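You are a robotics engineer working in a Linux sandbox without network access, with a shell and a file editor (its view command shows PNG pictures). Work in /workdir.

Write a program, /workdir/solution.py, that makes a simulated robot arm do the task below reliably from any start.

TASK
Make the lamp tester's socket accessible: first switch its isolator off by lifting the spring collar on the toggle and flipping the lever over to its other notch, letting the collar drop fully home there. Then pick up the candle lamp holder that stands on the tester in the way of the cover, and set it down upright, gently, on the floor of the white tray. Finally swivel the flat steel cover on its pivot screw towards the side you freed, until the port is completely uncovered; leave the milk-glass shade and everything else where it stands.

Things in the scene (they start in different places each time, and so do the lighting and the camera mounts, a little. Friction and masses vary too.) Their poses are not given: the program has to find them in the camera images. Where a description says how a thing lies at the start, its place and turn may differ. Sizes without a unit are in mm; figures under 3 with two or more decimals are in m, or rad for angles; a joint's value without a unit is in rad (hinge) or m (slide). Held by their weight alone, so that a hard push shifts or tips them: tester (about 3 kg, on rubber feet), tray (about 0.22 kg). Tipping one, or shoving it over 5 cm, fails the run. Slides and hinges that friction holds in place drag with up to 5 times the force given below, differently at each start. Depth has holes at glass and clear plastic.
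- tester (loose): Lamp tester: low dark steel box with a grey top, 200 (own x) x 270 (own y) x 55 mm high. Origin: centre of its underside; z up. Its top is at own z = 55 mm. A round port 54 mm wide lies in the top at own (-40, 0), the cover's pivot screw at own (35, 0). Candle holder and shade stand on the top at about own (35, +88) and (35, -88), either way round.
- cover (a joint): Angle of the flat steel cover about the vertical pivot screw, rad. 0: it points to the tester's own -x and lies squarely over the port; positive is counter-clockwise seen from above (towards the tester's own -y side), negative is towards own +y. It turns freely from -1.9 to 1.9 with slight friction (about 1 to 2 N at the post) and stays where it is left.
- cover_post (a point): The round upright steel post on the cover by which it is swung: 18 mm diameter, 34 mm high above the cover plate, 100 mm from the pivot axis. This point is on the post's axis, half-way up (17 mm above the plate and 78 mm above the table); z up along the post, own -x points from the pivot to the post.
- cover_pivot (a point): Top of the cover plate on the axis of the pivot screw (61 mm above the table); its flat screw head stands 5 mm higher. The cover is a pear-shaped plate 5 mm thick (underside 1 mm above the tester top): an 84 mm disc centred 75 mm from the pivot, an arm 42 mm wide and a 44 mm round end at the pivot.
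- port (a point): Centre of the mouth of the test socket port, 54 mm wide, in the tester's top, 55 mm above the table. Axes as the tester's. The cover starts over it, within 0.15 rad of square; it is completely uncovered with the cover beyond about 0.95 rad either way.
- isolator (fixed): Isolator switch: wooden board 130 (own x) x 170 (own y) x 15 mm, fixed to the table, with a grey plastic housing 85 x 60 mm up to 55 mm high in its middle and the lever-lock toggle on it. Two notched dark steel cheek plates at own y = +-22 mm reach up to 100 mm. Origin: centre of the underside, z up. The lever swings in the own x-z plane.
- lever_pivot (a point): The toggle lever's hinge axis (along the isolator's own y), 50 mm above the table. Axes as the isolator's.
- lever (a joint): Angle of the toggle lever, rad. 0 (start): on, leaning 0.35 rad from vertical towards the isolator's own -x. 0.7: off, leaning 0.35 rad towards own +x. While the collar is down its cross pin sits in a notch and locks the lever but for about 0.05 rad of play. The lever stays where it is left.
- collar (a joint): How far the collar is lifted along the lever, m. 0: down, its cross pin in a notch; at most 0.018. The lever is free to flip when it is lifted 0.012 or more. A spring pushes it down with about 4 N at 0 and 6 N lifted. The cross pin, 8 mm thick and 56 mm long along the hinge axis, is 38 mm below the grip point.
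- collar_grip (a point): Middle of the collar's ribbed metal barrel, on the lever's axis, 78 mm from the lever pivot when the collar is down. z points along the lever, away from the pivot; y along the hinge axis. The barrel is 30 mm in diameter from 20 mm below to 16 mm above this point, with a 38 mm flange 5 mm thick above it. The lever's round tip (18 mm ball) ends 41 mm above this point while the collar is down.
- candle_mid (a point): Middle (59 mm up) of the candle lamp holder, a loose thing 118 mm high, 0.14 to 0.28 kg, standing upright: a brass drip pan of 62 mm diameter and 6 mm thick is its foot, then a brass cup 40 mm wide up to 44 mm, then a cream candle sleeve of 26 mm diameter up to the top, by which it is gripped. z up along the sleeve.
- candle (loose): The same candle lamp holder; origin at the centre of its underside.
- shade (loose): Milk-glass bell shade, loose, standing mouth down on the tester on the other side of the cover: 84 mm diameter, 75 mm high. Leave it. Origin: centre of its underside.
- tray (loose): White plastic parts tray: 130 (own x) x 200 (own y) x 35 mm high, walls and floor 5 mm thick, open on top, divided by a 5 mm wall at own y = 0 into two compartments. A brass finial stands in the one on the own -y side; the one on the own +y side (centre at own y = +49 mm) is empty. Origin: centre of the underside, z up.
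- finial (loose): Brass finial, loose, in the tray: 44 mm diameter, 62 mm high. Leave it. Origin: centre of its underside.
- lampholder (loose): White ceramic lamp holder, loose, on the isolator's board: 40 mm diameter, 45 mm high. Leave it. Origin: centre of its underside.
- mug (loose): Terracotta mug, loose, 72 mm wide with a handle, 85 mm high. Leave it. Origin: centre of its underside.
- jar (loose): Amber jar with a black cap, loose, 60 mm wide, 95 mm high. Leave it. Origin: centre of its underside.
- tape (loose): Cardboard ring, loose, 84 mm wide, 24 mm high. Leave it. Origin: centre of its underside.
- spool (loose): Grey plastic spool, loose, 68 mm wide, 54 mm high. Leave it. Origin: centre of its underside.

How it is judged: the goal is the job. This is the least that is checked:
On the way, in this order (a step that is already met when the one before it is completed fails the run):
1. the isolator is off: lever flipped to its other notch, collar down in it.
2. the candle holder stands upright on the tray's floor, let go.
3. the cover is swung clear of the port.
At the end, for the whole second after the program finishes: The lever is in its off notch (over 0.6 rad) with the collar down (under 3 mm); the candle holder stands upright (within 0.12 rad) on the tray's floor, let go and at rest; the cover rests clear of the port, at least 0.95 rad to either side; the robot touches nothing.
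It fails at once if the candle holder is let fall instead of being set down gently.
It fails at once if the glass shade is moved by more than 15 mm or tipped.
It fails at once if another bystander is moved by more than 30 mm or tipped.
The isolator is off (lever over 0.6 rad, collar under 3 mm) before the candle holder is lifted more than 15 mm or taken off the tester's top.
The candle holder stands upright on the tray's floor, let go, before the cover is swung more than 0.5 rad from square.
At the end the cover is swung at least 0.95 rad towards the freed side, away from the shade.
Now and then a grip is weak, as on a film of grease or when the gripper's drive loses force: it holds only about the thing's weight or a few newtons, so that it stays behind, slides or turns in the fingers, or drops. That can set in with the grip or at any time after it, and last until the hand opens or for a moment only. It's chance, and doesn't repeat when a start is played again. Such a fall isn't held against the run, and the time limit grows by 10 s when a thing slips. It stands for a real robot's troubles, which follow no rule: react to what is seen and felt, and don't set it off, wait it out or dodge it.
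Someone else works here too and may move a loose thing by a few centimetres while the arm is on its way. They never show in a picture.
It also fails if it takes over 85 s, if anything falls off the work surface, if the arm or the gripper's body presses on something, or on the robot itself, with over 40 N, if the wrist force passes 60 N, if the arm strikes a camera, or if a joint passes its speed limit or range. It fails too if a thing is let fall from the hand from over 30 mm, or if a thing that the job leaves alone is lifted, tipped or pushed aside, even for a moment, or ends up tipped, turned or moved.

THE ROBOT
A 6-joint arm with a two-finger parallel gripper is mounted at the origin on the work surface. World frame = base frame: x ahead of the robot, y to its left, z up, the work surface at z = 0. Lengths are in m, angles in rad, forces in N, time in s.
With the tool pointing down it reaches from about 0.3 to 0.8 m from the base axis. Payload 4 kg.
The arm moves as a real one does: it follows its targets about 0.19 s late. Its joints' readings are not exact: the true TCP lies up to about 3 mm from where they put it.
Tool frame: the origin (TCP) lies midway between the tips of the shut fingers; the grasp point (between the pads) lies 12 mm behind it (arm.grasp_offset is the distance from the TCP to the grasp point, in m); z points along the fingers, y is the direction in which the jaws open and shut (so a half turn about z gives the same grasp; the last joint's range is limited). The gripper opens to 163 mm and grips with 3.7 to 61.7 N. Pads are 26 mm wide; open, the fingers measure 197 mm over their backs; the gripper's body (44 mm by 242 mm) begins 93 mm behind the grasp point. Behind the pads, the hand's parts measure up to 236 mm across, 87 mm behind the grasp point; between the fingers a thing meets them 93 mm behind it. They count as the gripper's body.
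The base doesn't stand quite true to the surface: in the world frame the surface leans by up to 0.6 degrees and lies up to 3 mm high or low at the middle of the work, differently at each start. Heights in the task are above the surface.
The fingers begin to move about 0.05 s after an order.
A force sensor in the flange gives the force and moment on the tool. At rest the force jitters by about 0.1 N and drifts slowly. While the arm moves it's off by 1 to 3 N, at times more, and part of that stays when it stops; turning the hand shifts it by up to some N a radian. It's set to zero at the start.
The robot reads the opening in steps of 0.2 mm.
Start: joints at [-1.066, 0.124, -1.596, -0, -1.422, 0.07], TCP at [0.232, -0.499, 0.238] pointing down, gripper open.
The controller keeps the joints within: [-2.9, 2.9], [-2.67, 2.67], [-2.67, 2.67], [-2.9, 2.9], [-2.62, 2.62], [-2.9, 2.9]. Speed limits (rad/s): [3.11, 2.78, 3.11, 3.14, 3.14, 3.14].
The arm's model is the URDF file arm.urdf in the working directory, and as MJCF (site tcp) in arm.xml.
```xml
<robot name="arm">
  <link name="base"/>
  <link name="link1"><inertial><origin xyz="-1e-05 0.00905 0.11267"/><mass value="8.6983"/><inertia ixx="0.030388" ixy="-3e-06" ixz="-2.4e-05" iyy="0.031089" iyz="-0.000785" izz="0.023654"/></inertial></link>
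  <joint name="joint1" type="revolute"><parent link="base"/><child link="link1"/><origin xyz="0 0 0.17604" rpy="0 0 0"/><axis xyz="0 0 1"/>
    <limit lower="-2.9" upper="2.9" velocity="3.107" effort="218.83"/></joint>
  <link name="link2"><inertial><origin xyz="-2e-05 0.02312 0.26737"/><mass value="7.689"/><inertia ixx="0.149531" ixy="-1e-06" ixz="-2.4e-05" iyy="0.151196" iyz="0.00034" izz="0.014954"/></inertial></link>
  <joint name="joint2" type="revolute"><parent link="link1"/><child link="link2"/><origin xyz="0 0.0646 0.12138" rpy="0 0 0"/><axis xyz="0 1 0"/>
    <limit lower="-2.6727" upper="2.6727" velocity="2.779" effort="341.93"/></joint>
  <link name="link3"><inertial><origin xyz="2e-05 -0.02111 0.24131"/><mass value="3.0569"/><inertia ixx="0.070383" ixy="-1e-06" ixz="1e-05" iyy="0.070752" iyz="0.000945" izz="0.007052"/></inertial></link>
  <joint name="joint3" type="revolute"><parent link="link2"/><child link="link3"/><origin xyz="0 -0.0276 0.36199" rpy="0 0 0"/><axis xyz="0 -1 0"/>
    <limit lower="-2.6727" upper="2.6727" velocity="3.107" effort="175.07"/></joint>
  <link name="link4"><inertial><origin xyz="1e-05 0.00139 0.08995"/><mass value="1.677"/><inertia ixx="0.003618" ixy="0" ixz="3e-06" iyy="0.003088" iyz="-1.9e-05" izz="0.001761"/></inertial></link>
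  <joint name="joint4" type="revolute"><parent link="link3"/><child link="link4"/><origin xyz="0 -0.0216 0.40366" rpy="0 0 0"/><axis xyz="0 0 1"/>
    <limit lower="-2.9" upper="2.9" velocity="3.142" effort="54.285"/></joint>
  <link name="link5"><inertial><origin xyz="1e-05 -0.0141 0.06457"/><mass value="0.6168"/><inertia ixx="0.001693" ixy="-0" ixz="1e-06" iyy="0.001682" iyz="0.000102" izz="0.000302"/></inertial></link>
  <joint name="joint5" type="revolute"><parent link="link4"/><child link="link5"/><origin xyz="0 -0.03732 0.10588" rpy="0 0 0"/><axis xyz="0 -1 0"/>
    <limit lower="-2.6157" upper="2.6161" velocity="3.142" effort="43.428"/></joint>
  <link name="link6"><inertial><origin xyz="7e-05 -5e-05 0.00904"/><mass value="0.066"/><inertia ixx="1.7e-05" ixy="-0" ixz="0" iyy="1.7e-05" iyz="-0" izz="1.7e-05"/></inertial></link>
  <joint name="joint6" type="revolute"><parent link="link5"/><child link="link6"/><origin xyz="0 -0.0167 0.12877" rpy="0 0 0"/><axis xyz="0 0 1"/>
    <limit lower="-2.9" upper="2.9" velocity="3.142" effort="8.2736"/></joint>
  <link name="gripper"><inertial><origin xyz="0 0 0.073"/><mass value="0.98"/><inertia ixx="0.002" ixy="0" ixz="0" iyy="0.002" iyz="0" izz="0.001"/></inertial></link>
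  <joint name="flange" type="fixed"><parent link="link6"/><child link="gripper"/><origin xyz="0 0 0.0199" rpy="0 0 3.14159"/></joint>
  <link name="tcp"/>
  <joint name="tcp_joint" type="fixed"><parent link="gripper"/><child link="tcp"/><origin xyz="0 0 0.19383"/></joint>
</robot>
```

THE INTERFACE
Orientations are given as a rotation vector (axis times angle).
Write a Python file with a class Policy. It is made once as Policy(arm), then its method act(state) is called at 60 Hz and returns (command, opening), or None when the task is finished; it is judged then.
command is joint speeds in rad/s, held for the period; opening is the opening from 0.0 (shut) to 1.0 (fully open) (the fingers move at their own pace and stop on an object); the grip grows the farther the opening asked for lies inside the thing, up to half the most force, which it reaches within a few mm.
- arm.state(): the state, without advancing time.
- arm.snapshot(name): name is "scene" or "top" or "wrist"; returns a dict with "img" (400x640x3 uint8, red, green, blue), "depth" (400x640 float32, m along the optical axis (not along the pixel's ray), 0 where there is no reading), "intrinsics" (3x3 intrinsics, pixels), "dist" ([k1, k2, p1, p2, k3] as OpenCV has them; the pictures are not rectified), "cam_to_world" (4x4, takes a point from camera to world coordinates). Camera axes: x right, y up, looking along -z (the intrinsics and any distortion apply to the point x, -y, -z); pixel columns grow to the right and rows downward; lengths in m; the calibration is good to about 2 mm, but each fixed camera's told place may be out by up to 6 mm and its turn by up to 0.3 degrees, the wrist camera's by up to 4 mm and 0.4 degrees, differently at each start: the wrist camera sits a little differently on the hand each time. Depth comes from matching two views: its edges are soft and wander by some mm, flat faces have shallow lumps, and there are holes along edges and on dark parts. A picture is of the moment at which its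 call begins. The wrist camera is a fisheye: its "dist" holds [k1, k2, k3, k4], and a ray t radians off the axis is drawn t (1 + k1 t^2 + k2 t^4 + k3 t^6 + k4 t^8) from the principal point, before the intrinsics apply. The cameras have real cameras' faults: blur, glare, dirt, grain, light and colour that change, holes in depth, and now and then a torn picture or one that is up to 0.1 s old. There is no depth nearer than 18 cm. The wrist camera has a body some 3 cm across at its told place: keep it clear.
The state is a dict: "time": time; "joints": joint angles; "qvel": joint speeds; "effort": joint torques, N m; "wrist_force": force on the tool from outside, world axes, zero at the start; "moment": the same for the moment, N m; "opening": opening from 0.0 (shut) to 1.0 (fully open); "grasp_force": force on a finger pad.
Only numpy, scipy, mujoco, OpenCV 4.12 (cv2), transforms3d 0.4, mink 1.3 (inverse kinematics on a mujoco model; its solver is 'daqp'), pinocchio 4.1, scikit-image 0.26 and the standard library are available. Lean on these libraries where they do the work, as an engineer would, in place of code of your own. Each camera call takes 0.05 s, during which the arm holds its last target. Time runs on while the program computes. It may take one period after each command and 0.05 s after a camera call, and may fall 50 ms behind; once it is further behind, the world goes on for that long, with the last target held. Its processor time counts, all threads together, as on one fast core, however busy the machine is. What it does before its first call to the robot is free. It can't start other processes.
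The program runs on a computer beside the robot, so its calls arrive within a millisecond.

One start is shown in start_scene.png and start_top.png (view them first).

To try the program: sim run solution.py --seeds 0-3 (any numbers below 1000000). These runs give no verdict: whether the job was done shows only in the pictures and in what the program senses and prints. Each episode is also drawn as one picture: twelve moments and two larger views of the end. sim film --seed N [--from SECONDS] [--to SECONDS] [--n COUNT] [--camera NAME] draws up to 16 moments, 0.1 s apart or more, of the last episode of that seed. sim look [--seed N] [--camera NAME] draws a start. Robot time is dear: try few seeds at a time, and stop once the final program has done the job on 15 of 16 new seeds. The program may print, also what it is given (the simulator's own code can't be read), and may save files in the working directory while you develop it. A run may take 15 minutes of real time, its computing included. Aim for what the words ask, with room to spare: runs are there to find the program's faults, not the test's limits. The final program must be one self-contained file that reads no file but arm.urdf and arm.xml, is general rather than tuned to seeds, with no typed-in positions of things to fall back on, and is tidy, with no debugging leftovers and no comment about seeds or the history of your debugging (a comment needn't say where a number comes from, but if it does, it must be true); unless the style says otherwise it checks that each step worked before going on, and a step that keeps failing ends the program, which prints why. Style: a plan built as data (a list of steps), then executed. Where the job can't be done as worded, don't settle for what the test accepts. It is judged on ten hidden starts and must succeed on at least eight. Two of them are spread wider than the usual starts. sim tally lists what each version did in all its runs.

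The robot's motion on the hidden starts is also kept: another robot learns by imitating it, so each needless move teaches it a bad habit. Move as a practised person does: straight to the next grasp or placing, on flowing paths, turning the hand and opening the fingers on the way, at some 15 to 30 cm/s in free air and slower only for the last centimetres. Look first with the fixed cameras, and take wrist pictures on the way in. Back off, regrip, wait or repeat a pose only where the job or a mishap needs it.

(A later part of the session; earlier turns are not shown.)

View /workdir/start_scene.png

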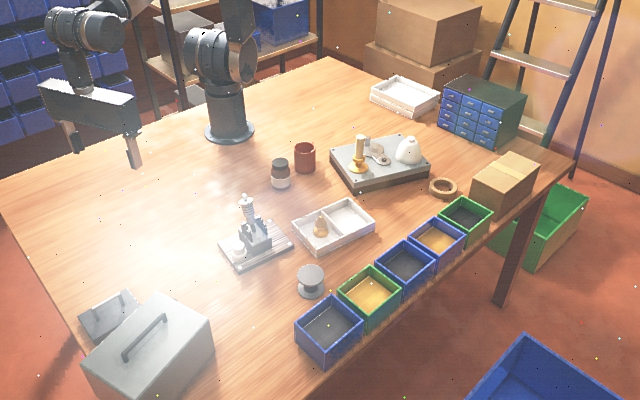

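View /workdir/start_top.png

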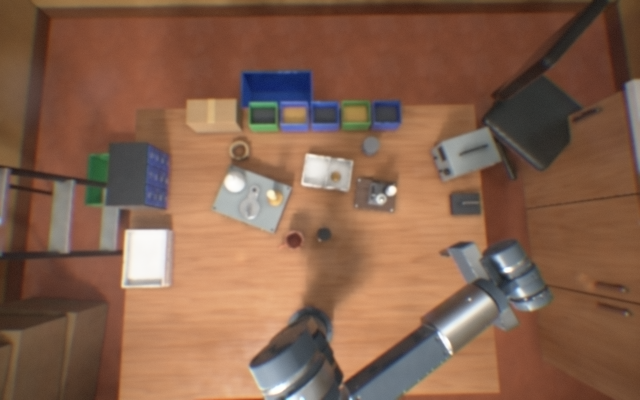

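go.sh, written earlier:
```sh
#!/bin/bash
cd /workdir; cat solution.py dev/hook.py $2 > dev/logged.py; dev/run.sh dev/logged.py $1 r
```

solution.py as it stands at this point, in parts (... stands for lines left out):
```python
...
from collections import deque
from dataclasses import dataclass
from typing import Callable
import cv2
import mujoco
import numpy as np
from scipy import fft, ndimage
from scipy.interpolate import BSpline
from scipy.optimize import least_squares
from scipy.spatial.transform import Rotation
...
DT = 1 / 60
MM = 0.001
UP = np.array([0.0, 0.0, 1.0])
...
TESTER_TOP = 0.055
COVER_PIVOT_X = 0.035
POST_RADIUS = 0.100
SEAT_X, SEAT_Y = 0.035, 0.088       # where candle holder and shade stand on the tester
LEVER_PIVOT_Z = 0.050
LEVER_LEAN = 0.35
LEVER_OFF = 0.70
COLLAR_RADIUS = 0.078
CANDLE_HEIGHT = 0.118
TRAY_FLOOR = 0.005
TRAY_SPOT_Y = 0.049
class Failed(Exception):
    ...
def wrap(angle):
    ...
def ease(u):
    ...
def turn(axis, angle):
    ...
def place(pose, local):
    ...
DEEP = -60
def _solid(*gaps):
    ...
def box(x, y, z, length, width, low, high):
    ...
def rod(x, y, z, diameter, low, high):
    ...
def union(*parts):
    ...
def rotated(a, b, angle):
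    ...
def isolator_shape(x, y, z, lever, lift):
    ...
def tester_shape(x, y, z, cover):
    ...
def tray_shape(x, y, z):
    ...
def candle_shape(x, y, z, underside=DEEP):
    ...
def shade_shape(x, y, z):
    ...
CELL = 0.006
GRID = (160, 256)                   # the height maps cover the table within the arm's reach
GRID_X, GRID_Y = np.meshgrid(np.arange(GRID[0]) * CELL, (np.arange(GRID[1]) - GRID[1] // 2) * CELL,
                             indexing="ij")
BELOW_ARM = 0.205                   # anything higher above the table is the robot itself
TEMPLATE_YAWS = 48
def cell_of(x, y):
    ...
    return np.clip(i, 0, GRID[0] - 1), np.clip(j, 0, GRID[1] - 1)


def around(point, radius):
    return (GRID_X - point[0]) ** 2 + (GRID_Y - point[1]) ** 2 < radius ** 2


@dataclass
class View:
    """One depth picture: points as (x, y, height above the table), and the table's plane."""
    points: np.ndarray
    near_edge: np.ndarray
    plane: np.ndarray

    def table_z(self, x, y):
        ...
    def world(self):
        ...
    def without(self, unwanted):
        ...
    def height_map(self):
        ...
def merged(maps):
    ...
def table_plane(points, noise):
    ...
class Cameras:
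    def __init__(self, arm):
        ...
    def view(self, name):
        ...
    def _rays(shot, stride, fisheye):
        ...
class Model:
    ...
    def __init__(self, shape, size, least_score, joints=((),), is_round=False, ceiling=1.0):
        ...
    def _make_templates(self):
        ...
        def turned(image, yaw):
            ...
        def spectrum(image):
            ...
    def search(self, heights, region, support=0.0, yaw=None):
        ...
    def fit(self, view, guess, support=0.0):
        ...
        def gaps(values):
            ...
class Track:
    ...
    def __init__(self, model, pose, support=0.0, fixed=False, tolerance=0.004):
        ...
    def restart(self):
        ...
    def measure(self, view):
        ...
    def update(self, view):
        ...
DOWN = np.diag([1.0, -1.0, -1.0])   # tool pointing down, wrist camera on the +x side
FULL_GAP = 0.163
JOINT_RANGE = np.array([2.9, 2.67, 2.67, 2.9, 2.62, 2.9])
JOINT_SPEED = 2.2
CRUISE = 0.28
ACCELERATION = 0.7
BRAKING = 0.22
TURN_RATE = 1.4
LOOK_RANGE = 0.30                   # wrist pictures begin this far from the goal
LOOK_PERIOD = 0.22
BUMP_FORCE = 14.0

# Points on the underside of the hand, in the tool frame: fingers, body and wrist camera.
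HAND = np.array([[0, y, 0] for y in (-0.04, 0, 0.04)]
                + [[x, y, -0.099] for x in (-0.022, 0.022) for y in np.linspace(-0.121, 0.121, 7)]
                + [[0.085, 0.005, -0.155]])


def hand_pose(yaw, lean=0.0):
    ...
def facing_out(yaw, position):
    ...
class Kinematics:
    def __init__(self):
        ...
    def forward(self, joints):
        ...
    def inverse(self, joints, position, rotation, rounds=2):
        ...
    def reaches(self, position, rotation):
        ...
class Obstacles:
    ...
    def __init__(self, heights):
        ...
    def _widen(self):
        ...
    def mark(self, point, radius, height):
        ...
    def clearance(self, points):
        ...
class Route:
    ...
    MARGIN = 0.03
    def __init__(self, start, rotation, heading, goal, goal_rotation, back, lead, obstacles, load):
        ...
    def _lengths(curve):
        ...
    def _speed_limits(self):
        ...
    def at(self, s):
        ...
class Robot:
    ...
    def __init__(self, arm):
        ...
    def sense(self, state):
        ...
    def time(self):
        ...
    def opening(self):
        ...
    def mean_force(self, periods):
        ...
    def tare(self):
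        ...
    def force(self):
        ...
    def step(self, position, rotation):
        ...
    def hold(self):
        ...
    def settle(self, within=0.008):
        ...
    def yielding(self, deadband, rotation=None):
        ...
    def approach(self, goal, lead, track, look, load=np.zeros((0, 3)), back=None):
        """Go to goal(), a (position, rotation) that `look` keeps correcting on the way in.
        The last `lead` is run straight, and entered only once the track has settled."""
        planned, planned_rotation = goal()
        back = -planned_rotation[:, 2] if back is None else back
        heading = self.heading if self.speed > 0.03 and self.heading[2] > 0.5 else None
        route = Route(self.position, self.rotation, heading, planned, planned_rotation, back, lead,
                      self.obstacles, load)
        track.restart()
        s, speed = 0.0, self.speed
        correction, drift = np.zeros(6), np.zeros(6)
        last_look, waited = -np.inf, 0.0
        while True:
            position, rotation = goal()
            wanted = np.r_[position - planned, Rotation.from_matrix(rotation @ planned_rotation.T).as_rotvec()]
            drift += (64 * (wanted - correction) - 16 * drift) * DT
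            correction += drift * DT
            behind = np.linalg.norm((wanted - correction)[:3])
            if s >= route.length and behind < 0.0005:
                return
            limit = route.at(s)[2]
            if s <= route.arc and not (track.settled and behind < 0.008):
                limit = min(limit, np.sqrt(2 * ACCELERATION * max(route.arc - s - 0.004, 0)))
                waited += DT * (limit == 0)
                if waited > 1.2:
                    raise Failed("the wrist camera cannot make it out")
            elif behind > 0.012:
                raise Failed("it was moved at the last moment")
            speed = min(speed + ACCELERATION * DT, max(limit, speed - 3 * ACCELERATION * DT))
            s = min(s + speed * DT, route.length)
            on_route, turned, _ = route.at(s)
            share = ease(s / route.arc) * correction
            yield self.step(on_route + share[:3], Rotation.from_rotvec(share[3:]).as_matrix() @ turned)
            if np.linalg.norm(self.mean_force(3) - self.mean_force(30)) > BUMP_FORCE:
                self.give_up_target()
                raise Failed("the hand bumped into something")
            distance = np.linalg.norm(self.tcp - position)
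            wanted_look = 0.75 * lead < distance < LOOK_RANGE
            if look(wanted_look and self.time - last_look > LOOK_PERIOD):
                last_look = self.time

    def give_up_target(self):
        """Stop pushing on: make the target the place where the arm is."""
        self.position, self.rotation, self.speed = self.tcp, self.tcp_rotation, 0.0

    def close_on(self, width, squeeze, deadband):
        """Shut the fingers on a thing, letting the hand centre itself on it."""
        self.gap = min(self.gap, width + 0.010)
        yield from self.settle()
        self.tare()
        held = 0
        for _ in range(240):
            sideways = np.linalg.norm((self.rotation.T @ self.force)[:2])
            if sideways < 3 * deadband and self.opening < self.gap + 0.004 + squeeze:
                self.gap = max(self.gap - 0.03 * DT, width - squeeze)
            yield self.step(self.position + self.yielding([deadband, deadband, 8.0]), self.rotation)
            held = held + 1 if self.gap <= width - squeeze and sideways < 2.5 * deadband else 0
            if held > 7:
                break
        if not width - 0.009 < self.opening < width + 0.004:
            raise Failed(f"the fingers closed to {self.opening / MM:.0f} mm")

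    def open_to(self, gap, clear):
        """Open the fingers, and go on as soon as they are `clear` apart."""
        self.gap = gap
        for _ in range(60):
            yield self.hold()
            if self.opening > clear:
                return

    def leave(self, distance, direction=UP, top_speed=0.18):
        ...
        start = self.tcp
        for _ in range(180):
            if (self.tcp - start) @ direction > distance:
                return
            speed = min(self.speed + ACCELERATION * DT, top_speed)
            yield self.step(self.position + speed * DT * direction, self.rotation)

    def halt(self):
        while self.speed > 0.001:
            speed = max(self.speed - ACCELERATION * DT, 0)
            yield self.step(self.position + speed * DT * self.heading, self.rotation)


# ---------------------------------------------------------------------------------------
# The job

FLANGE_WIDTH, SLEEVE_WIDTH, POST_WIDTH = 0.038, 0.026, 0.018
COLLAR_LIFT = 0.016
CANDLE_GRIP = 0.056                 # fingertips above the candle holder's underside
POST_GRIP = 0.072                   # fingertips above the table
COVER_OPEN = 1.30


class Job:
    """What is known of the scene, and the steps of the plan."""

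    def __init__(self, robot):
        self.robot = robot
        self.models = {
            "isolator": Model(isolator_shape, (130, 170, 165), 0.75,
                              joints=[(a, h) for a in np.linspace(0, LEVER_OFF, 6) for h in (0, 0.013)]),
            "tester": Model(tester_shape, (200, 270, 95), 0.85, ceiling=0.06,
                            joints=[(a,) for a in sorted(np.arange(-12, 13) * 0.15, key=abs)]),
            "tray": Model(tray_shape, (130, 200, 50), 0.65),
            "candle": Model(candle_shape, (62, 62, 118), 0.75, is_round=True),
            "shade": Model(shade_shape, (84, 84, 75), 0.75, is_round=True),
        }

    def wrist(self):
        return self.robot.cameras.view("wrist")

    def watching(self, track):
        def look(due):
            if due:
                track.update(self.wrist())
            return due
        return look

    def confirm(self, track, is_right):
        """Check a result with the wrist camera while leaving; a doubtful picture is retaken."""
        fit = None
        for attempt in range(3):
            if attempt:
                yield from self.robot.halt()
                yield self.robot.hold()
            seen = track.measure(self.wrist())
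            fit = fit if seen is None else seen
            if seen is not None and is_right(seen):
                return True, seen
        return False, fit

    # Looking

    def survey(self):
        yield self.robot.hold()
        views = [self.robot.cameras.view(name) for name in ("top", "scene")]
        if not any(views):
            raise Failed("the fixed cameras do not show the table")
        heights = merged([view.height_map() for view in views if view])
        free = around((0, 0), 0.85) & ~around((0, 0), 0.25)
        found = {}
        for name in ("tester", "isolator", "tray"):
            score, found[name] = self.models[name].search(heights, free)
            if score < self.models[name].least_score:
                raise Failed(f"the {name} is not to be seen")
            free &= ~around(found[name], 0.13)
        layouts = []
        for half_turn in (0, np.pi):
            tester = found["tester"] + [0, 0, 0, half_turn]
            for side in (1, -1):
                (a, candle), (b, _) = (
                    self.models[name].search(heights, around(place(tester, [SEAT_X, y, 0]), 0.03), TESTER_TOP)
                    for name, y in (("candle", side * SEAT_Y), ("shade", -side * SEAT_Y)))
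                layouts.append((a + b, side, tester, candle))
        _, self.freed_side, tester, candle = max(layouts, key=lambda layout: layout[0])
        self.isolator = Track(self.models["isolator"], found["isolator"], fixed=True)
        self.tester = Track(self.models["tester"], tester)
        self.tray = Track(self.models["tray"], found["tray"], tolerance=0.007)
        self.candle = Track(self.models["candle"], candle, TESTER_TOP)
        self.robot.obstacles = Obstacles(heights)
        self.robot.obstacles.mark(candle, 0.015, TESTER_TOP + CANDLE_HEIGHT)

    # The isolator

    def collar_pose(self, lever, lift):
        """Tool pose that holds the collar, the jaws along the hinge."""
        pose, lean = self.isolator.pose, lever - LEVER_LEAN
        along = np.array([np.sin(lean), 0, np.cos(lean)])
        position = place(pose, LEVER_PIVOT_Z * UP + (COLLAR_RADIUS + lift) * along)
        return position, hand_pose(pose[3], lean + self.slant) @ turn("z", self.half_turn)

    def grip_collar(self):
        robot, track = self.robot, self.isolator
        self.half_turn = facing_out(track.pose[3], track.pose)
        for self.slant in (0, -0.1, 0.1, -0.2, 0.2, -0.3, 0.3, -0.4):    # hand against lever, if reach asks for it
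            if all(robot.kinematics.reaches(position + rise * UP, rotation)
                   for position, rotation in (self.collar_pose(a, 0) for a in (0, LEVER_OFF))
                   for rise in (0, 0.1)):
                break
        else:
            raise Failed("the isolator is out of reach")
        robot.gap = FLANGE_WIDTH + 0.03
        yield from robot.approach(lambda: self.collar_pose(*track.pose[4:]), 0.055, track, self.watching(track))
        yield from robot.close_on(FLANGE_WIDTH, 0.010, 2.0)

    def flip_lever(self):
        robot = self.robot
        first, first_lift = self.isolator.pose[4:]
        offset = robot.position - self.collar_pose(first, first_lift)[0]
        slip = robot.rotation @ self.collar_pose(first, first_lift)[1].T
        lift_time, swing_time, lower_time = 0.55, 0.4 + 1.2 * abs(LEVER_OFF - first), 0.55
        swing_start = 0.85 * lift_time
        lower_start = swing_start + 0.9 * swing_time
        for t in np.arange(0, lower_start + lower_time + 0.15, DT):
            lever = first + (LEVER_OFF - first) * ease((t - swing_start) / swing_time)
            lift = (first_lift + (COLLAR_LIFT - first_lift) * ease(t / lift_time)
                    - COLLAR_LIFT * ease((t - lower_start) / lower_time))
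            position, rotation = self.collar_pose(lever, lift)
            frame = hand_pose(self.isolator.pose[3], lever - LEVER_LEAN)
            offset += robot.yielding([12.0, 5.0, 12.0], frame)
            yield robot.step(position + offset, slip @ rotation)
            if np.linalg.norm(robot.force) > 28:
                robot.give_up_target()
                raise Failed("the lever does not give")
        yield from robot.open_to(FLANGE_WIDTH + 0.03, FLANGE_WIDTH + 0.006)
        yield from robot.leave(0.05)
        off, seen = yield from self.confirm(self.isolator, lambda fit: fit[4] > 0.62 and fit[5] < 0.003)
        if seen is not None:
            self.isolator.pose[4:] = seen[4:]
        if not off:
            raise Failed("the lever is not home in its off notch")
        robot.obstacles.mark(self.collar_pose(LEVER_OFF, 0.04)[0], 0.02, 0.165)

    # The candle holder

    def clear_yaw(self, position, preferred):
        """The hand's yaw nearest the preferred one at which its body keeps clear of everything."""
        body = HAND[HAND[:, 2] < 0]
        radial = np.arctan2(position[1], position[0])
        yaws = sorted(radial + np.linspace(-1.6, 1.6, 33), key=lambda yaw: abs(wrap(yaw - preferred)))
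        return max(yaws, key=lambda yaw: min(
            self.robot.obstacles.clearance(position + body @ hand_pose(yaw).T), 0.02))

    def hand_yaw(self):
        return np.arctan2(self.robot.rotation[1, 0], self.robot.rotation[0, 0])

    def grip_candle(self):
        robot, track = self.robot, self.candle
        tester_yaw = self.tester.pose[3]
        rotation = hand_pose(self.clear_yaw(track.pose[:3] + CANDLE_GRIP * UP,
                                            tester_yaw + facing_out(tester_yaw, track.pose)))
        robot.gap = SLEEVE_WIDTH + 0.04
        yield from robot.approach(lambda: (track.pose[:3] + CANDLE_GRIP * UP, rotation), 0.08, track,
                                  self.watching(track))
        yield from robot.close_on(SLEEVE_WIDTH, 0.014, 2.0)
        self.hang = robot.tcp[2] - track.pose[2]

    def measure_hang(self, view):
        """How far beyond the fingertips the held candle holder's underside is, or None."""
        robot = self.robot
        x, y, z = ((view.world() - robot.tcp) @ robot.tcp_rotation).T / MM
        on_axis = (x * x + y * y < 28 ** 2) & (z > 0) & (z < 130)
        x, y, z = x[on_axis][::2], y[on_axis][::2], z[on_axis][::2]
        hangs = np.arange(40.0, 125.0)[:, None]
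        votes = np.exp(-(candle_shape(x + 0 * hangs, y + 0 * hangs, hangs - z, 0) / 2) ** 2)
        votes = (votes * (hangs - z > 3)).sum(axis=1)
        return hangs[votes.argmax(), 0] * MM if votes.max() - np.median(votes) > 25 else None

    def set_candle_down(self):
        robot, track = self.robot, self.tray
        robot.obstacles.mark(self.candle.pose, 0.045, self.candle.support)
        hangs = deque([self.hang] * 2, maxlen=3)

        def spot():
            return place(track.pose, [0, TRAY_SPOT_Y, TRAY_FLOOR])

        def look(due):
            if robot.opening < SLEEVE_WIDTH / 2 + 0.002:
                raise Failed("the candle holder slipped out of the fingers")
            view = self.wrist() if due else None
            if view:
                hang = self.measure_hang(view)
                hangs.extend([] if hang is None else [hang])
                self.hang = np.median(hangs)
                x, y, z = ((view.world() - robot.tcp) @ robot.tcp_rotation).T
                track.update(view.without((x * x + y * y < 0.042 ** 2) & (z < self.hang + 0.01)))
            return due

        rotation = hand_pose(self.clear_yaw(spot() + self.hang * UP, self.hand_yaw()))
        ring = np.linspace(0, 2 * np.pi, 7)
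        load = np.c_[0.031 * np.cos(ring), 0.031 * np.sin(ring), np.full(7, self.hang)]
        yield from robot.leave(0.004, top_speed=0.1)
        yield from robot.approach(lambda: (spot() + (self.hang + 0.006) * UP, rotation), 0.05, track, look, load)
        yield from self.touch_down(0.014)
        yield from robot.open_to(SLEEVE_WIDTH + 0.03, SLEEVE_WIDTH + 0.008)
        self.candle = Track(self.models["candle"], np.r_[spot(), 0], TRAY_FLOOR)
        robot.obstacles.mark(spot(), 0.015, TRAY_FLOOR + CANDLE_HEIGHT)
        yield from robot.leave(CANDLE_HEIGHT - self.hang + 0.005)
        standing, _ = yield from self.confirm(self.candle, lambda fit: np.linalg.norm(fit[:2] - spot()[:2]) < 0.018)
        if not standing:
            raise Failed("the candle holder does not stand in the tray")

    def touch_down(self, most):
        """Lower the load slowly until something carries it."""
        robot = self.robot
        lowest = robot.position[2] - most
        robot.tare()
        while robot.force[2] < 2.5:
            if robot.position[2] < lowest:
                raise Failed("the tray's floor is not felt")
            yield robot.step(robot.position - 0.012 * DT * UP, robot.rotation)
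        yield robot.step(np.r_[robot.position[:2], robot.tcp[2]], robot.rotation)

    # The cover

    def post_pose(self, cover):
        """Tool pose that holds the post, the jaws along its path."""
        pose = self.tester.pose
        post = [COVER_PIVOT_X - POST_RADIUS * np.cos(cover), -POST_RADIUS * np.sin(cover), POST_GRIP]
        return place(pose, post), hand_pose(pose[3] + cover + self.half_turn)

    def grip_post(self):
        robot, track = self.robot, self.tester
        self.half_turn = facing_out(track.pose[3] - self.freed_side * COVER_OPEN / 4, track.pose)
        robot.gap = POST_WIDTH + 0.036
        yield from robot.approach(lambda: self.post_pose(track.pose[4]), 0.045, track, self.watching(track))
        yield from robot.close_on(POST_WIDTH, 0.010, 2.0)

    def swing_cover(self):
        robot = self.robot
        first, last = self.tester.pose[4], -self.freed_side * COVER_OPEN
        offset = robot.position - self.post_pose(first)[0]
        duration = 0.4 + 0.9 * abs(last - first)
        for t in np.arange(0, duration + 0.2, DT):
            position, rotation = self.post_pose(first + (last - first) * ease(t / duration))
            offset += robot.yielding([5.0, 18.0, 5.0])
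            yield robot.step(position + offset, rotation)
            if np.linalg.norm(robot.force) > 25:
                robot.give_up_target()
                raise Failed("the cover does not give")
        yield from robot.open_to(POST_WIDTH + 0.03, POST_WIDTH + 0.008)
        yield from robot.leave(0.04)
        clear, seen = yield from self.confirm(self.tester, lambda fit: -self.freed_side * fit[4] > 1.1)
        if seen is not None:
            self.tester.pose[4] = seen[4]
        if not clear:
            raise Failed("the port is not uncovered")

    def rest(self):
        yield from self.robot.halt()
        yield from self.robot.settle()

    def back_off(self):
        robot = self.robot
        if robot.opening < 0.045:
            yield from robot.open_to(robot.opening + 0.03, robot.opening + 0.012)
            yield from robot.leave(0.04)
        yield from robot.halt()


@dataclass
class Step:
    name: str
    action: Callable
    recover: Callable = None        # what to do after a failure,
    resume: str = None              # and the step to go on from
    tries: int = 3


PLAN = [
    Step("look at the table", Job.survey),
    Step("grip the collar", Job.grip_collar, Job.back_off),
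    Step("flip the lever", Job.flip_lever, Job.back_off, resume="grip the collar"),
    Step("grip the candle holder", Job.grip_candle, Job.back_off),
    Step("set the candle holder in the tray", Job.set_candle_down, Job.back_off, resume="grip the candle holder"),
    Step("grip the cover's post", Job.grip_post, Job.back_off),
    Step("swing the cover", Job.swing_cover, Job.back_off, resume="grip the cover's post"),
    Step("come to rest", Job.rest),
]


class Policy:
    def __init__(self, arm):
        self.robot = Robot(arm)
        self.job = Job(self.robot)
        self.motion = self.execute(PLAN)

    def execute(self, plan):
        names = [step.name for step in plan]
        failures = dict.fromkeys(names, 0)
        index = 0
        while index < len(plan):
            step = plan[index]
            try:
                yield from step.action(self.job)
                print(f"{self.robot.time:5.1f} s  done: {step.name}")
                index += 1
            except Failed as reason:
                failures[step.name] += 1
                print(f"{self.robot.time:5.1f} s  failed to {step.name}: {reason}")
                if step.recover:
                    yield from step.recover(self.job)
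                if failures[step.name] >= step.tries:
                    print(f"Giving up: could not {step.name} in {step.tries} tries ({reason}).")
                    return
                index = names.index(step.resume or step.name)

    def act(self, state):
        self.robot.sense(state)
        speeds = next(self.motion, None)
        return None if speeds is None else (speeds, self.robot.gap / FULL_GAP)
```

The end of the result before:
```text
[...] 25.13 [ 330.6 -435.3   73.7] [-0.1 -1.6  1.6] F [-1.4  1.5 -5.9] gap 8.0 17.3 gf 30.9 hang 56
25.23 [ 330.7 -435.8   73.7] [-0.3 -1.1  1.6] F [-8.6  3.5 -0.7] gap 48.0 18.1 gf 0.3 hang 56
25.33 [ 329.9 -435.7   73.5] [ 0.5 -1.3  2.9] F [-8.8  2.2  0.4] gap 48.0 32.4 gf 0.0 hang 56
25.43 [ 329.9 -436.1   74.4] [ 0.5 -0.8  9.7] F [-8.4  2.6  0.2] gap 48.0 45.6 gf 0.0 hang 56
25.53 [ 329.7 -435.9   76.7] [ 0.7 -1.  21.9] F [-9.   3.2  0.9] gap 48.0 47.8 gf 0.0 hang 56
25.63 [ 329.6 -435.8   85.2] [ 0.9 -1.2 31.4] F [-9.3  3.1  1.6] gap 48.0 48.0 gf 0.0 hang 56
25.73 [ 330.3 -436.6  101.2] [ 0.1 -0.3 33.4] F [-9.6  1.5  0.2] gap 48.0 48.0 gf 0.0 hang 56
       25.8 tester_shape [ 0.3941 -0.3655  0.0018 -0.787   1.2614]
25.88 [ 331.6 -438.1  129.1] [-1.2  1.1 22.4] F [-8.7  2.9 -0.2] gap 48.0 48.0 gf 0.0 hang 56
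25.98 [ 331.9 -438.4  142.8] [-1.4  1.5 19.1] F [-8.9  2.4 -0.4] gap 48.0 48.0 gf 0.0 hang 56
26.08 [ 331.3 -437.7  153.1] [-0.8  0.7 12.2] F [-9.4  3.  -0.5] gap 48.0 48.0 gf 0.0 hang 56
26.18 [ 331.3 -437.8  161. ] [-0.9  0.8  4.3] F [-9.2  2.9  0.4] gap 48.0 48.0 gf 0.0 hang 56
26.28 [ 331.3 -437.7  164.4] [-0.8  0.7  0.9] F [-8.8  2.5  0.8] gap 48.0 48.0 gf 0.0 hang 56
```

```bash
cd /workdir; python - <<'E'
s=open('solution.py').read()
def rep(a,b):
    global s
    assert s.count(a)==1,a
    s=s.replace(a,b)
rep("""            share = ease(s / route.arc) * correction
""","""            share = ease(s / route.arc) * correction
            share[2] = max(share[2], correction[2])         # a raised goal raises the whole route
""")
a=s.index("    def close_on(");b=s.index("    def open_to(")
s=s[:a]+'''    def close_on(self, width):
        """Shut the fingers on a round thing, letting the hand centre itself on it."""
        self.gap = min(self.gap, width + 0.008)
        yield from self.settle(within=0.015)
        self.tare()
        held = 0
        for _ in range(150):
            centred = np.linalg.norm((self.rotation.T @ self.force)[:2]) < 7
            gripping = self.state["grasp_force"] > FIRM_GRIP
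            if centred:
                self.gap = max(min(self.gap, self.opening) - (0.1 if gripping else 0.04) * DT, width - 0.015)
            yield self.step(self.position + self.yielding([2.0, 2.0, 8.0]), self.rotation)
            held = held + 1 if centred and (gripping or self.gap <= width - 0.015) else 0
            if held > (5 if gripping else 15):
                break
        self.gap = width - 0.015
        if not self.holds(width):
            raise Failed(f"the fingers closed to {self.opening / MM:.0f} mm")

    def holds(self, width):
        return self.gap < width and abs(self.opening - width) < 0.005

'''+s[b:]
rep("BUMP_FORCE = 14.0\n","BUMP_FORCE = 14.0\nFIRM_GRIP = 18.0\n")
rep("""    def halt(self):""","""    def lower(self, height, speed):
        \"\"\"Go straight down until something pushes back (returns True) or the height is reached.\"\"\"
        self.tare()
        while self.position[2] > height:
            yield self.step(self.position - speed * DT * UP, self.rotation)
            if self.force[2] > 2.2:
                yield self.step(np.r_[self.position[:2], self.tcp[2]], self.rotation)
                self.speed = 0.0
                return True
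        return False

    def halt(self):""")
rep('''            wanted_look = 0.75 * lead < distance < LOOK_RANGE
            if look(wanted_look and self.time - last_look > LOOK_PERIOD):
''','''            if distance < LOOK_RANGE:
                due = distance > 0.75 * lead and self.time - last_look > LOOK_PERIOD
            else:
                due = len(load) > 0 and self.time - last_look > 2.5 * LOOK_PERIOD
            look(due)
            if due:
''')
rep("last_look, waited = -np.inf, 0.0","last_look, waited = self.time, 0.0")
s=s[:s.index("FLANGE_WIDTH, SLEEVE_WIDTH")]
s+='''FLANGE_WIDTH, SLEEVE_WIDTH, POST_WIDTH = 0.038, 0.026, 0.018
COLLAR_GRIP = COLLAR_RADIUS - 0.007  # fingertips from the lever's pivot; the pads hold the flange
COLLAR_LIFT = 0.017
CANDLE_GRIP = 0.055                 # fingertips above the candle holder's underside
POST_GRIP = 0.072                   # fingertips above the table
COVER_OPEN = 1.30


class Job:
    """What is known of the scene, and the steps of the plan."""

    def __init__(self, robot):
        self.robot = robot
        self.models = {
            "isolator": Model(isolator_shape, (130, 170, 165), 0.75,
                              joints=[(a, h) for a in np.linspace(0, LEVER_OFF, 6) for h in (0, 0.013)]),
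            "tester": Model(tester_shape, (200, 270, 95), 0.85, ceiling=0.06,
                            joints=[(a,) for a in sorted(np.arange(-12, 13) * 0.15, key=abs)]),
            "tray": Model(tray_shape, (130, 200, 50), 0.65),
            "candle": Model(candle_shape, (62, 62, 118), 0.75, is_round=True),
            "shade": Model(shade_shape, (84, 84, 75), 0.75, is_round=True),
        }

    # Looking

    def wrist(self):
        return self.robot.cameras.view("wrist")

    def heights(self, *cameras):
        views = [self.robot.cameras.view(name) for name in cameras]
        if not any(views):
            raise Failed("the cameras do not show the table")
        return merged([view.height_map() for view in views if view])

    def watching(self, track):
        return lambda due: track.update(self.wrist()) if due else None

    def confirm(self, track, is_right, otherwise):
        """Check a result with the wrist camera while leaving; a doubtful picture is retaken."""
        for _ in range(3):
            seen = track.measure(self.wrist())
            if seen is not None:
                track.pose[4:] = seen[4:]
                if is_right(seen):
                    return
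            yield from self.robot.halt()
            yield self.robot.hold()
        raise Failed(otherwise)

    def survey(self):
        yield self.robot.hold()
        heights = self.heights("top", "scene")
        free = REACH.copy()
        found = {}
        for name in ("tester", "isolator", "tray"):
            score, found[name] = self.models[name].search(heights, free)
            if score < self.models[name].least_score:
                raise Failed(f"the {name} is not to be seen")
            free &= ~around(found[name], 0.13)
        layouts = []
        for half_turn in (0, np.pi):
            tester = found["tester"] + [0, 0, 0, half_turn]
            for side in (1, -1):
                (a, candle), (b, _) = (
                    self.models[name].search(heights, around(place(tester, [SEAT_X, y, 0]), 0.03), TESTER_TOP)
                    for name, y in (("candle", side * SEAT_Y), ("shade", -side * SEAT_Y)))
                layouts.append((a + b, side, tester, candle))
        _, self.freed_side, tester, candle = max(layouts, key=lambda layout: layout[0])
        self.isolator = Track(self.models["isolator"], found["isolator"], fixed=True)
        self.tester = Track(self.models["tester"], tester)
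        self.tray = Track(self.models["tray"], found["tray"], tolerance=0.007)
        self.candle = Track(self.models["candle"], candle, TESTER_TOP)
        self.robot.obstacles = Obstacles(heights)
        self.robot.obstacles.mark(candle, 0.015, TESTER_TOP + CANDLE_HEIGHT)

    # The isolator

    def collar_pose(self, lever, lift):
        """Tool pose that holds the collar, the jaws along the hinge."""
        pose, lean = self.isolator.pose, lever - LEVER_LEAN
        along = np.array([np.sin(lean), 0, np.cos(lean)])
        position = place(pose, LEVER_PIVOT_Z * UP + (COLLAR_GRIP + lift) * along)
        return position, hand_pose(pose[3], lean + self.slant) @ turn("z", self.half_turn)

    def grip_collar(self):
        robot, track = self.robot, self.isolator
        self.half_turn = facing_out(track.pose[3], track.pose)
        for self.slant in (0, -0.1, 0.1, -0.2, 0.2, -0.3, 0.3, -0.4):    # hand against lever, if reach asks for it
            if all(robot.kinematics.reaches(position + rise * UP, rotation)
                   for position, rotation in (self.collar_pose(a, 0) for a in (0, LEVER_OFF))
                   for rise in (0, 0.1)):
                break
        else:
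            raise Failed("the isolator is out of reach")
        robot.gap = FLANGE_WIDTH + 0.03
        yield from robot.approach(lambda: self.collar_pose(*track.pose[4:]), 0.06, track, self.watching(track))
        yield from robot.close_on(FLANGE_WIDTH)

    def flip_lever(self):
        """Lift the collar, swing the lever over and lower the collar, in one movement."""
        robot = self.robot
        first, first_lift = self.isolator.pose[4:]
        position, rotation = self.collar_pose(first, first_lift)
        offset, twist = robot.tcp - position, robot.rotation @ rotation.T
        lift_time, swing_time, lower_time = 0.5, 0.4 + 1.2 * abs(LEVER_OFF - first), 0.5
        lower_start = lift_time + 0.9 * swing_time
        for t in np.arange(0, lower_start + lower_time + 0.15, DT):
            lever = first + (LEVER_OFF - first) * ease((t - lift_time) / swing_time)
            lift = (first_lift + (COLLAR_LIFT - first_lift) * ease(t / lift_time)
                    - COLLAR_LIFT * ease((t - lower_start) / lower_time))
            position, rotation = self.collar_pose(lever, lift)
            frame = hand_pose(self.isolator.pose[3], lever - LEVER_LEAN)
            offset += robot.yielding([12.0, 5.0, 14.0], frame)
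            yield robot.step(position + offset, twist @ rotation)
            if not robot.holds(FLANGE_WIDTH):
                robot.give_up_target()
                raise Failed("the collar slipped out of the fingers")
            if abs(robot.force @ frame[:, 0]) > 20 or np.linalg.norm(robot.force) > 32:
                robot.give_up_target()
                raise Failed("the lever does not give")

    def check_isolator(self):
        yield from self.robot.open_to(FLANGE_WIDTH + 0.03, FLANGE_WIDTH + 0.006)
        yield from self.robot.leave(0.05)
        yield from self.confirm(self.isolator, lambda fit: fit[4] > 0.62 and fit[5] < 0.003,
                                "the lever is not home in its off notch")
        self.robot.obstacles.mark(self.collar_pose(LEVER_OFF, 0.045)[0], 0.02, 0.165)

    # The candle holder

    def clear_yaw(self, position, preferred):
        """The hand's yaw nearest the preferred one at which its body keeps clear of everything."""
        body = HAND[HAND[:, 2] < 0]
        radial = np.arctan2(position[1], position[0])
        yaws = sorted(radial + np.linspace(-1.6, 1.6, 33), key=lambda yaw: abs(wrap(yaw - preferred)))
        return max(yaws, key=lambda yaw: min(
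            self.robot.obstacles.clearance(position + body @ hand_pose(yaw).T), 0.02))

    def tray_spot(self):
        return place(self.tray.pose, [0, TRAY_SPOT_Y, TRAY_FLOOR])

    def candle_held(self):
        return self.robot.holds(SLEEVE_WIDTH)

    def candle_in_tray(self, pose=None):
        pose = self.candle.pose if pose is None else pose
        x, y = rotated(*(pose[:2] - self.tray_spot()[:2]), self.tray.pose[3])
        return abs(x) < 0.033 and abs(y) < 0.02 and not self.candle_held()

    def grip_candle(self):
        robot, track = self.robot, self.candle
        tester_yaw = self.tester.pose[3]
        rotation = hand_pose(self.clear_yaw(track.pose[:3] + CANDLE_GRIP * UP,
                                            tester_yaw + facing_out(tester_yaw, track.pose)))
        robot.gap = SLEEVE_WIDTH + 0.04
        yield from robot.approach(lambda: (track.pose[:3] + CANDLE_GRIP * UP, rotation), 0.08, track,
                                  self.watching(track))
        yield from self.close_on_candle()

    def close_on_candle(self):
        yield from self.robot.close_on(SLEEVE_WIDTH)
        self.hang = self.robot.tcp[2] - self.candle.pose[2]
        self.robot.obstacles.mark(self.candle.pose, 0.045, self.candle.support)

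    def measure_hang(self, view):
        """How far beyond the fingertips the held candle holder's underside is, or None."""
        if view is None:
            return None
        x, y, z = ((view.world() - self.robot.tcp) @ self.robot.tcp_rotation).T / MM
        on_axis = (x * x + y * y < 28 ** 2) & (z > 0) & (z < 130)
        hangs = np.arange(40.0, 125.0)[:, None]
        x, y, z = np.broadcast_arrays(x[on_axis][::2], y[on_axis][::2], hangs - z[on_axis][::2])
        votes = (np.exp(-(candle_shape(x, y, z, 0) / 2) ** 2) * (z > 3)).sum(axis=1)
        return hangs[votes.argmax(), 0] * MM if votes.max() - np.median(votes) > 25 else None

    def lift_candle(self):
        """Lift straight up, and see that the holder comes along before moving sideways."""
        yield from self.robot.leave(0.012, top_speed=0.11)
        for _ in range(2):
            hang = self.measure_hang(self.wrist())
            if self.candle_held() and (hang is None or hang < self.hang + 0.008):
                return
            yield self.robot.hold()
        raise Failed("it slides in the fingers")

    def set_candle_down(self):
        robot, track = self.robot, self.tray
        hangs = deque([self.hang] * 2, maxlen=3)

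        def look(due):
            if not self.candle_held():
                raise Failed("it slipped out of the fingers")
            view = self.wrist() if due else None
            if view:
                hang = self.measure_hang(view)
                hangs.extend([] if hang is None else [hang])
                self.hang = np.median(hangs)
                x, y, z = ((view.world() - robot.tcp) @ robot.tcp_rotation).T
                track.update(view.without((x * x + y * y < 0.042 ** 2) & (z < self.hang + 0.01)))

        yaw = np.arctan2(robot.rotation[1, 0], robot.rotation[0, 0])
        rotation = hand_pose(self.clear_yaw(self.tray_spot() + self.hang * UP, yaw))
        ring = np.linspace(0, 2 * np.pi, 7)
        load = np.c_[0.031 * np.cos(ring), 0.031 * np.sin(ring), np.full(7, self.hang)]
        yield from robot.approach(lambda: (self.tray_spot() + (self.hang + 0.005) * UP, rotation), 0.05,
                                  track, look, load)
        if not (yield from robot.lower(robot.position[2] - 0.016, 0.010)):
            raise Failed("the tray's floor is not felt")

    def check_candle(self):
        robot = self.robot
        self.candle = Track(self.models["candle"], np.r_[self.tray_spot(), 0], TRAY_FLOOR)
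        yield from robot.open_to(SLEEVE_WIDTH + 0.03, SLEEVE_WIDTH + 0.008)
        yield from robot.leave(CANDLE_HEIGHT - self.hang + 0.005)
        yield from self.confirm(self.candle, self.candle_in_tray, "it does not stand in the tray")
        robot.obstacles.mark(self.candle.pose, 0.015, TRAY_FLOOR + CANDLE_HEIGHT)

    # The cover

    def post_pose(self, cover):
        """Tool pose that holds the post, the jaws along its path."""
        pose = self.tester.pose
        post = [COVER_PIVOT_X - POST_RADIUS * np.cos(cover), -POST_RADIUS * np.sin(cover), POST_GRIP]
        return place(pose, post), hand_pose(pose[3] + cover + self.half_turn)

    def grip_post(self):
        robot, track = self.robot, self.tester
        self.half_turn = facing_out(track.pose[3] - self.freed_side * COVER_OPEN / 4, track.pose)
        robot.gap = POST_WIDTH + 0.036
        yield from robot.approach(lambda: self.post_pose(track.pose[4]), 0.045, track, self.watching(track))
        yield from robot.close_on(POST_WIDTH)

    def swing_cover(self):
        robot = self.robot
        first, last = self.tester.pose[4], -self.freed_side * COVER_OPEN
        offset = robot.position - self.post_pose(first)[0]
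        duration = 0.4 + 0.9 * abs(last - first)
        for t in np.arange(0, duration + 0.15, DT):
            position, rotation = self.post_pose(first + (last - first) * ease(t / duration))
            offset += robot.yielding([6.0, 18.0, 5.0])
            yield robot.step(position + offset, rotation)
            if robot.opening < POST_WIDTH / 2:
                raise Failed("the post slipped out of the fingers")
            if np.linalg.norm(robot.force) > 28:
                robot.give_up_target()
                raise Failed("the cover does not give")

    def check_cover(self):
        yield from self.robot.open_to(POST_WIDTH + 0.03, POST_WIDTH + 0.008)
        yield from self.robot.leave(0.035, top_speed=0.15)
        yield from self.confirm(self.tester, lambda fit: -self.freed_side * fit[4] > 1.1,
                                "the port is not uncovered")

    def rest(self):
        yield from self.robot.halt()
        yield from self.robot.settle(within=0.015)

    # After a mishap

    def back_off(self):
        robot = self.robot
        if robot.gap < robot.opening + MM:
            yield from robot.open_to(max(robot.opening + 0.025, 0.05), max(robot.opening + 0.01, 0.035))
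        yield from robot.leave(0.03, -robot.rotation[:, 2], top_speed=0.12)
        yield from robot.halt()

    def regrip_candle(self):
        """Put a sliding candle holder back where it stood and take hold afresh."""
        robot = self.robot
        if not self.candle_held():
            yield from self.find_candle()
            return
        height = self.candle.pose[2] + CANDLE_GRIP
        yield from robot.settle()
        yield from robot.lower(height, 0.03)
        yield from robot.open_to(SLEEVE_WIDTH + 0.014, SLEEVE_WIDTH + 0.008)
        yield from robot.lower(height, 0.05)
        yield from self.close_on_candle()

    def find_candle(self):
        yield from self.back_off()


@dataclass
class Step:
    name: str
    action: Callable
    recover: Callable = None        # what to do after a failure,
    resume: str = None              # and the step to go on from
    unless: tuple = ()              # tests, any of which makes the step needless
    tries: int = 4


PLAN = [
    Step("look at the table", Job.survey),
    Step("grip the collar", Job.grip_collar, Job.back_off),
    Step("flip the lever", Job.flip_lever, resume="leave the isolator off"),
    Step("leave the isolator off", Job.check_isolator, resume="grip the collar"),
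    Step("grip the candle holder", Job.grip_candle, Job.find_candle, unless=(Job.candle_held, Job.candle_in_tray)),
    Step("lift the candle holder", Job.lift_candle, Job.regrip_candle, resume="grip the candle holder",
         unless=(Job.candle_in_tray,)),
    Step("set the candle holder down", Job.set_candle_down, Job.find_candle, resume="grip the candle holder",
         unless=(Job.candle_in_tray,)),
    Step("leave the candle holder in the tray", Job.check_candle, Job.find_candle, resume="grip the candle holder",
         unless=(Job.candle_in_tray,)),
    Step("grip the cover's post", Job.grip_post, Job.back_off),
    Step("swing the cover", Job.swing_cover, resume="leave the port uncovered"),
    Step("leave the port uncovered", Job.check_cover, resume="grip the cover's post"),
    Step("come to rest", Job.rest),
]


class Policy:
    def __init__(self, arm):
        self.robot = Robot(arm)
        self.job = Job(self.robot)
        self.motion = self.execute(PLAN)

    def attempt(self, name, action):
        """Run an action; returns why it failed, or None."""
        try:
            yield from action(self.job)
        except Failed as reason:
            print(f"{self.robot.time:5.1f} s  could not {name}: {reason}")
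            return reason
        print(f"{self.robot.time:5.1f} s  done: {name}")
        return None

    def execute(self, plan):
        names = [step.name for step in plan]
        failures = dict.fromkeys(names, 0)
        index = 0
        while index < len(plan):
            step = plan[index]
            index += 1
            if any(test(self.job) for test in step.unless):
                continue
            reason = yield from self.attempt(step.name, step.action)
            if reason is None:
                continue
            failures[step.name] += 1
            if failures[step.name] >= step.tries:
                print(f"Giving up: could not {step.name} in {step.tries} tries ({reason}).")
                yield from self.robot.halt()
                return
            if step.recover:
                yield from self.attempt("recover", step.recover)
            index = names.index(step.resume or step.name)

    def act(self, state):
        self.robot.sense(state)
        speeds = next(self.motion, None)
        return None if speeds is None else (speeds, self.robot.gap / FULL_GAP)
'''
rep("@dataclass\nclass View:","REACH = around((0, 0), 0.85) & ~around((0, 0), 0.25)\n\n\n@dataclass\nclass View:")
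open('solution.py','w').write(s)
E
time dev/go.sh 1-4
```

```text
seed 1: ran (15.2 s, 0.43 s of it while the program computed)
  peaks (forces smoothed over 0.04 s; joint_speed as a share of its limit): {'wrist_N': 14.01, 'joint_speed': 0.37}
  printed:
      0.0 s  done: look at the table
      4.0 s  could not grip the collar: the fingers closed to 32 mm
      4.8 s  done: recover
      7.3 s  could not grip the collar: the fingers closed to 32 mm
      8.1 s  done: recover
     10.6 s  could not grip the collar: the fingers closed to 32 mm
     11.4 s  done: recover
     13.9 s  could not grip the collar: the fingers closed to 32 mm
    Giving up: could not grip the collar in 4 tries (the fingers closed to 32 mm).
seed 2: ran (23.54 s, 0.39 s of it while the program computed)
  peaks (forces smoothed over 0.04 s; joint_speed as a share of its limit): {'wrist_N': 17.72, 'joint_speed': 0.46}
  printed:
      0.0 s  done: look at the table
      4.7 s  done: grip the collar
      7.0 s  done: flip the lever
      7.7 s  done: leave the isolator off
     10.9 s  done: grip the candle holder
     11.3 s  done: lift the candle holder
     14.9 s  done: set the candle holder down
     15.7 s  done: leave the candle holder in the tray
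     19.4 s  done: grip the cover's post
     21.2 s  done: swing the cover
     21.8 s  done: leave the port uncovered
     22.2 s  done: come to rest
seed 3: ran (22.43 s, 0.45 s of it while the program computed)
  peaks (forces smoothed over 0.04 s; joint_speed as a share of its limit): {'wrist_N': 22.36, 'joint_speed': 0.4}
  printed:
      0.0 s  done: look at the table
      3.2 s  done: grip the collar
      5.5 s  done: flip the lever
      6.2 s  done: leave the isolator off
      9.9 s  done: grip the candle holder
     10.3 s  done: lift the candle holder
     14.1 s  done: set the candle holder down
     14.9 s  done: leave the candle holder in the tray
     18.4 s  done: grip the cover's post
     20.1 s  done: swing the cover
     20.7 s  done: leave the port uncovered
     21.1 s  done: come to rest
seed 4: ran (14.41 s, 0.46 s of it while the program computed)
  peaks (forces smoothed over 0.04 s; joint_speed as a share of its limit): {'wrist_N': 13.02, 'joint_speed': 0.24}
  printed:
      0.0 s  done: look at the table
      4.8 s  could not grip the collar: the fingers closed to 32 mm
      5.6 s  done: recover
      7.5 s  could not grip the collar: the fingers closed to 32 mm
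      8.4 s  done: recover
     10.3 s  could not grip the collar: the fingers closed to 32 mm
     11.2 s  done: recover
     13.1 s  could not grip the collar: the fingers closed to 32 mm
    Giving up: could not grip the collar in 4 tries (the fingers closed to 32 mm).
seed 1 drawn, picture: /workdir/pics/film_21_1.png
seed 2 drawn, picture: /workdir/pics/film_21_2.png
seed 3 drawn, picture: /workdir/pics/film_21_3.png
seed 4 drawn, picture: /workdir/pics/film_21_4.png
4 run

real	1m23.886s
user	0m0.121s
sys	0m0.105s
```

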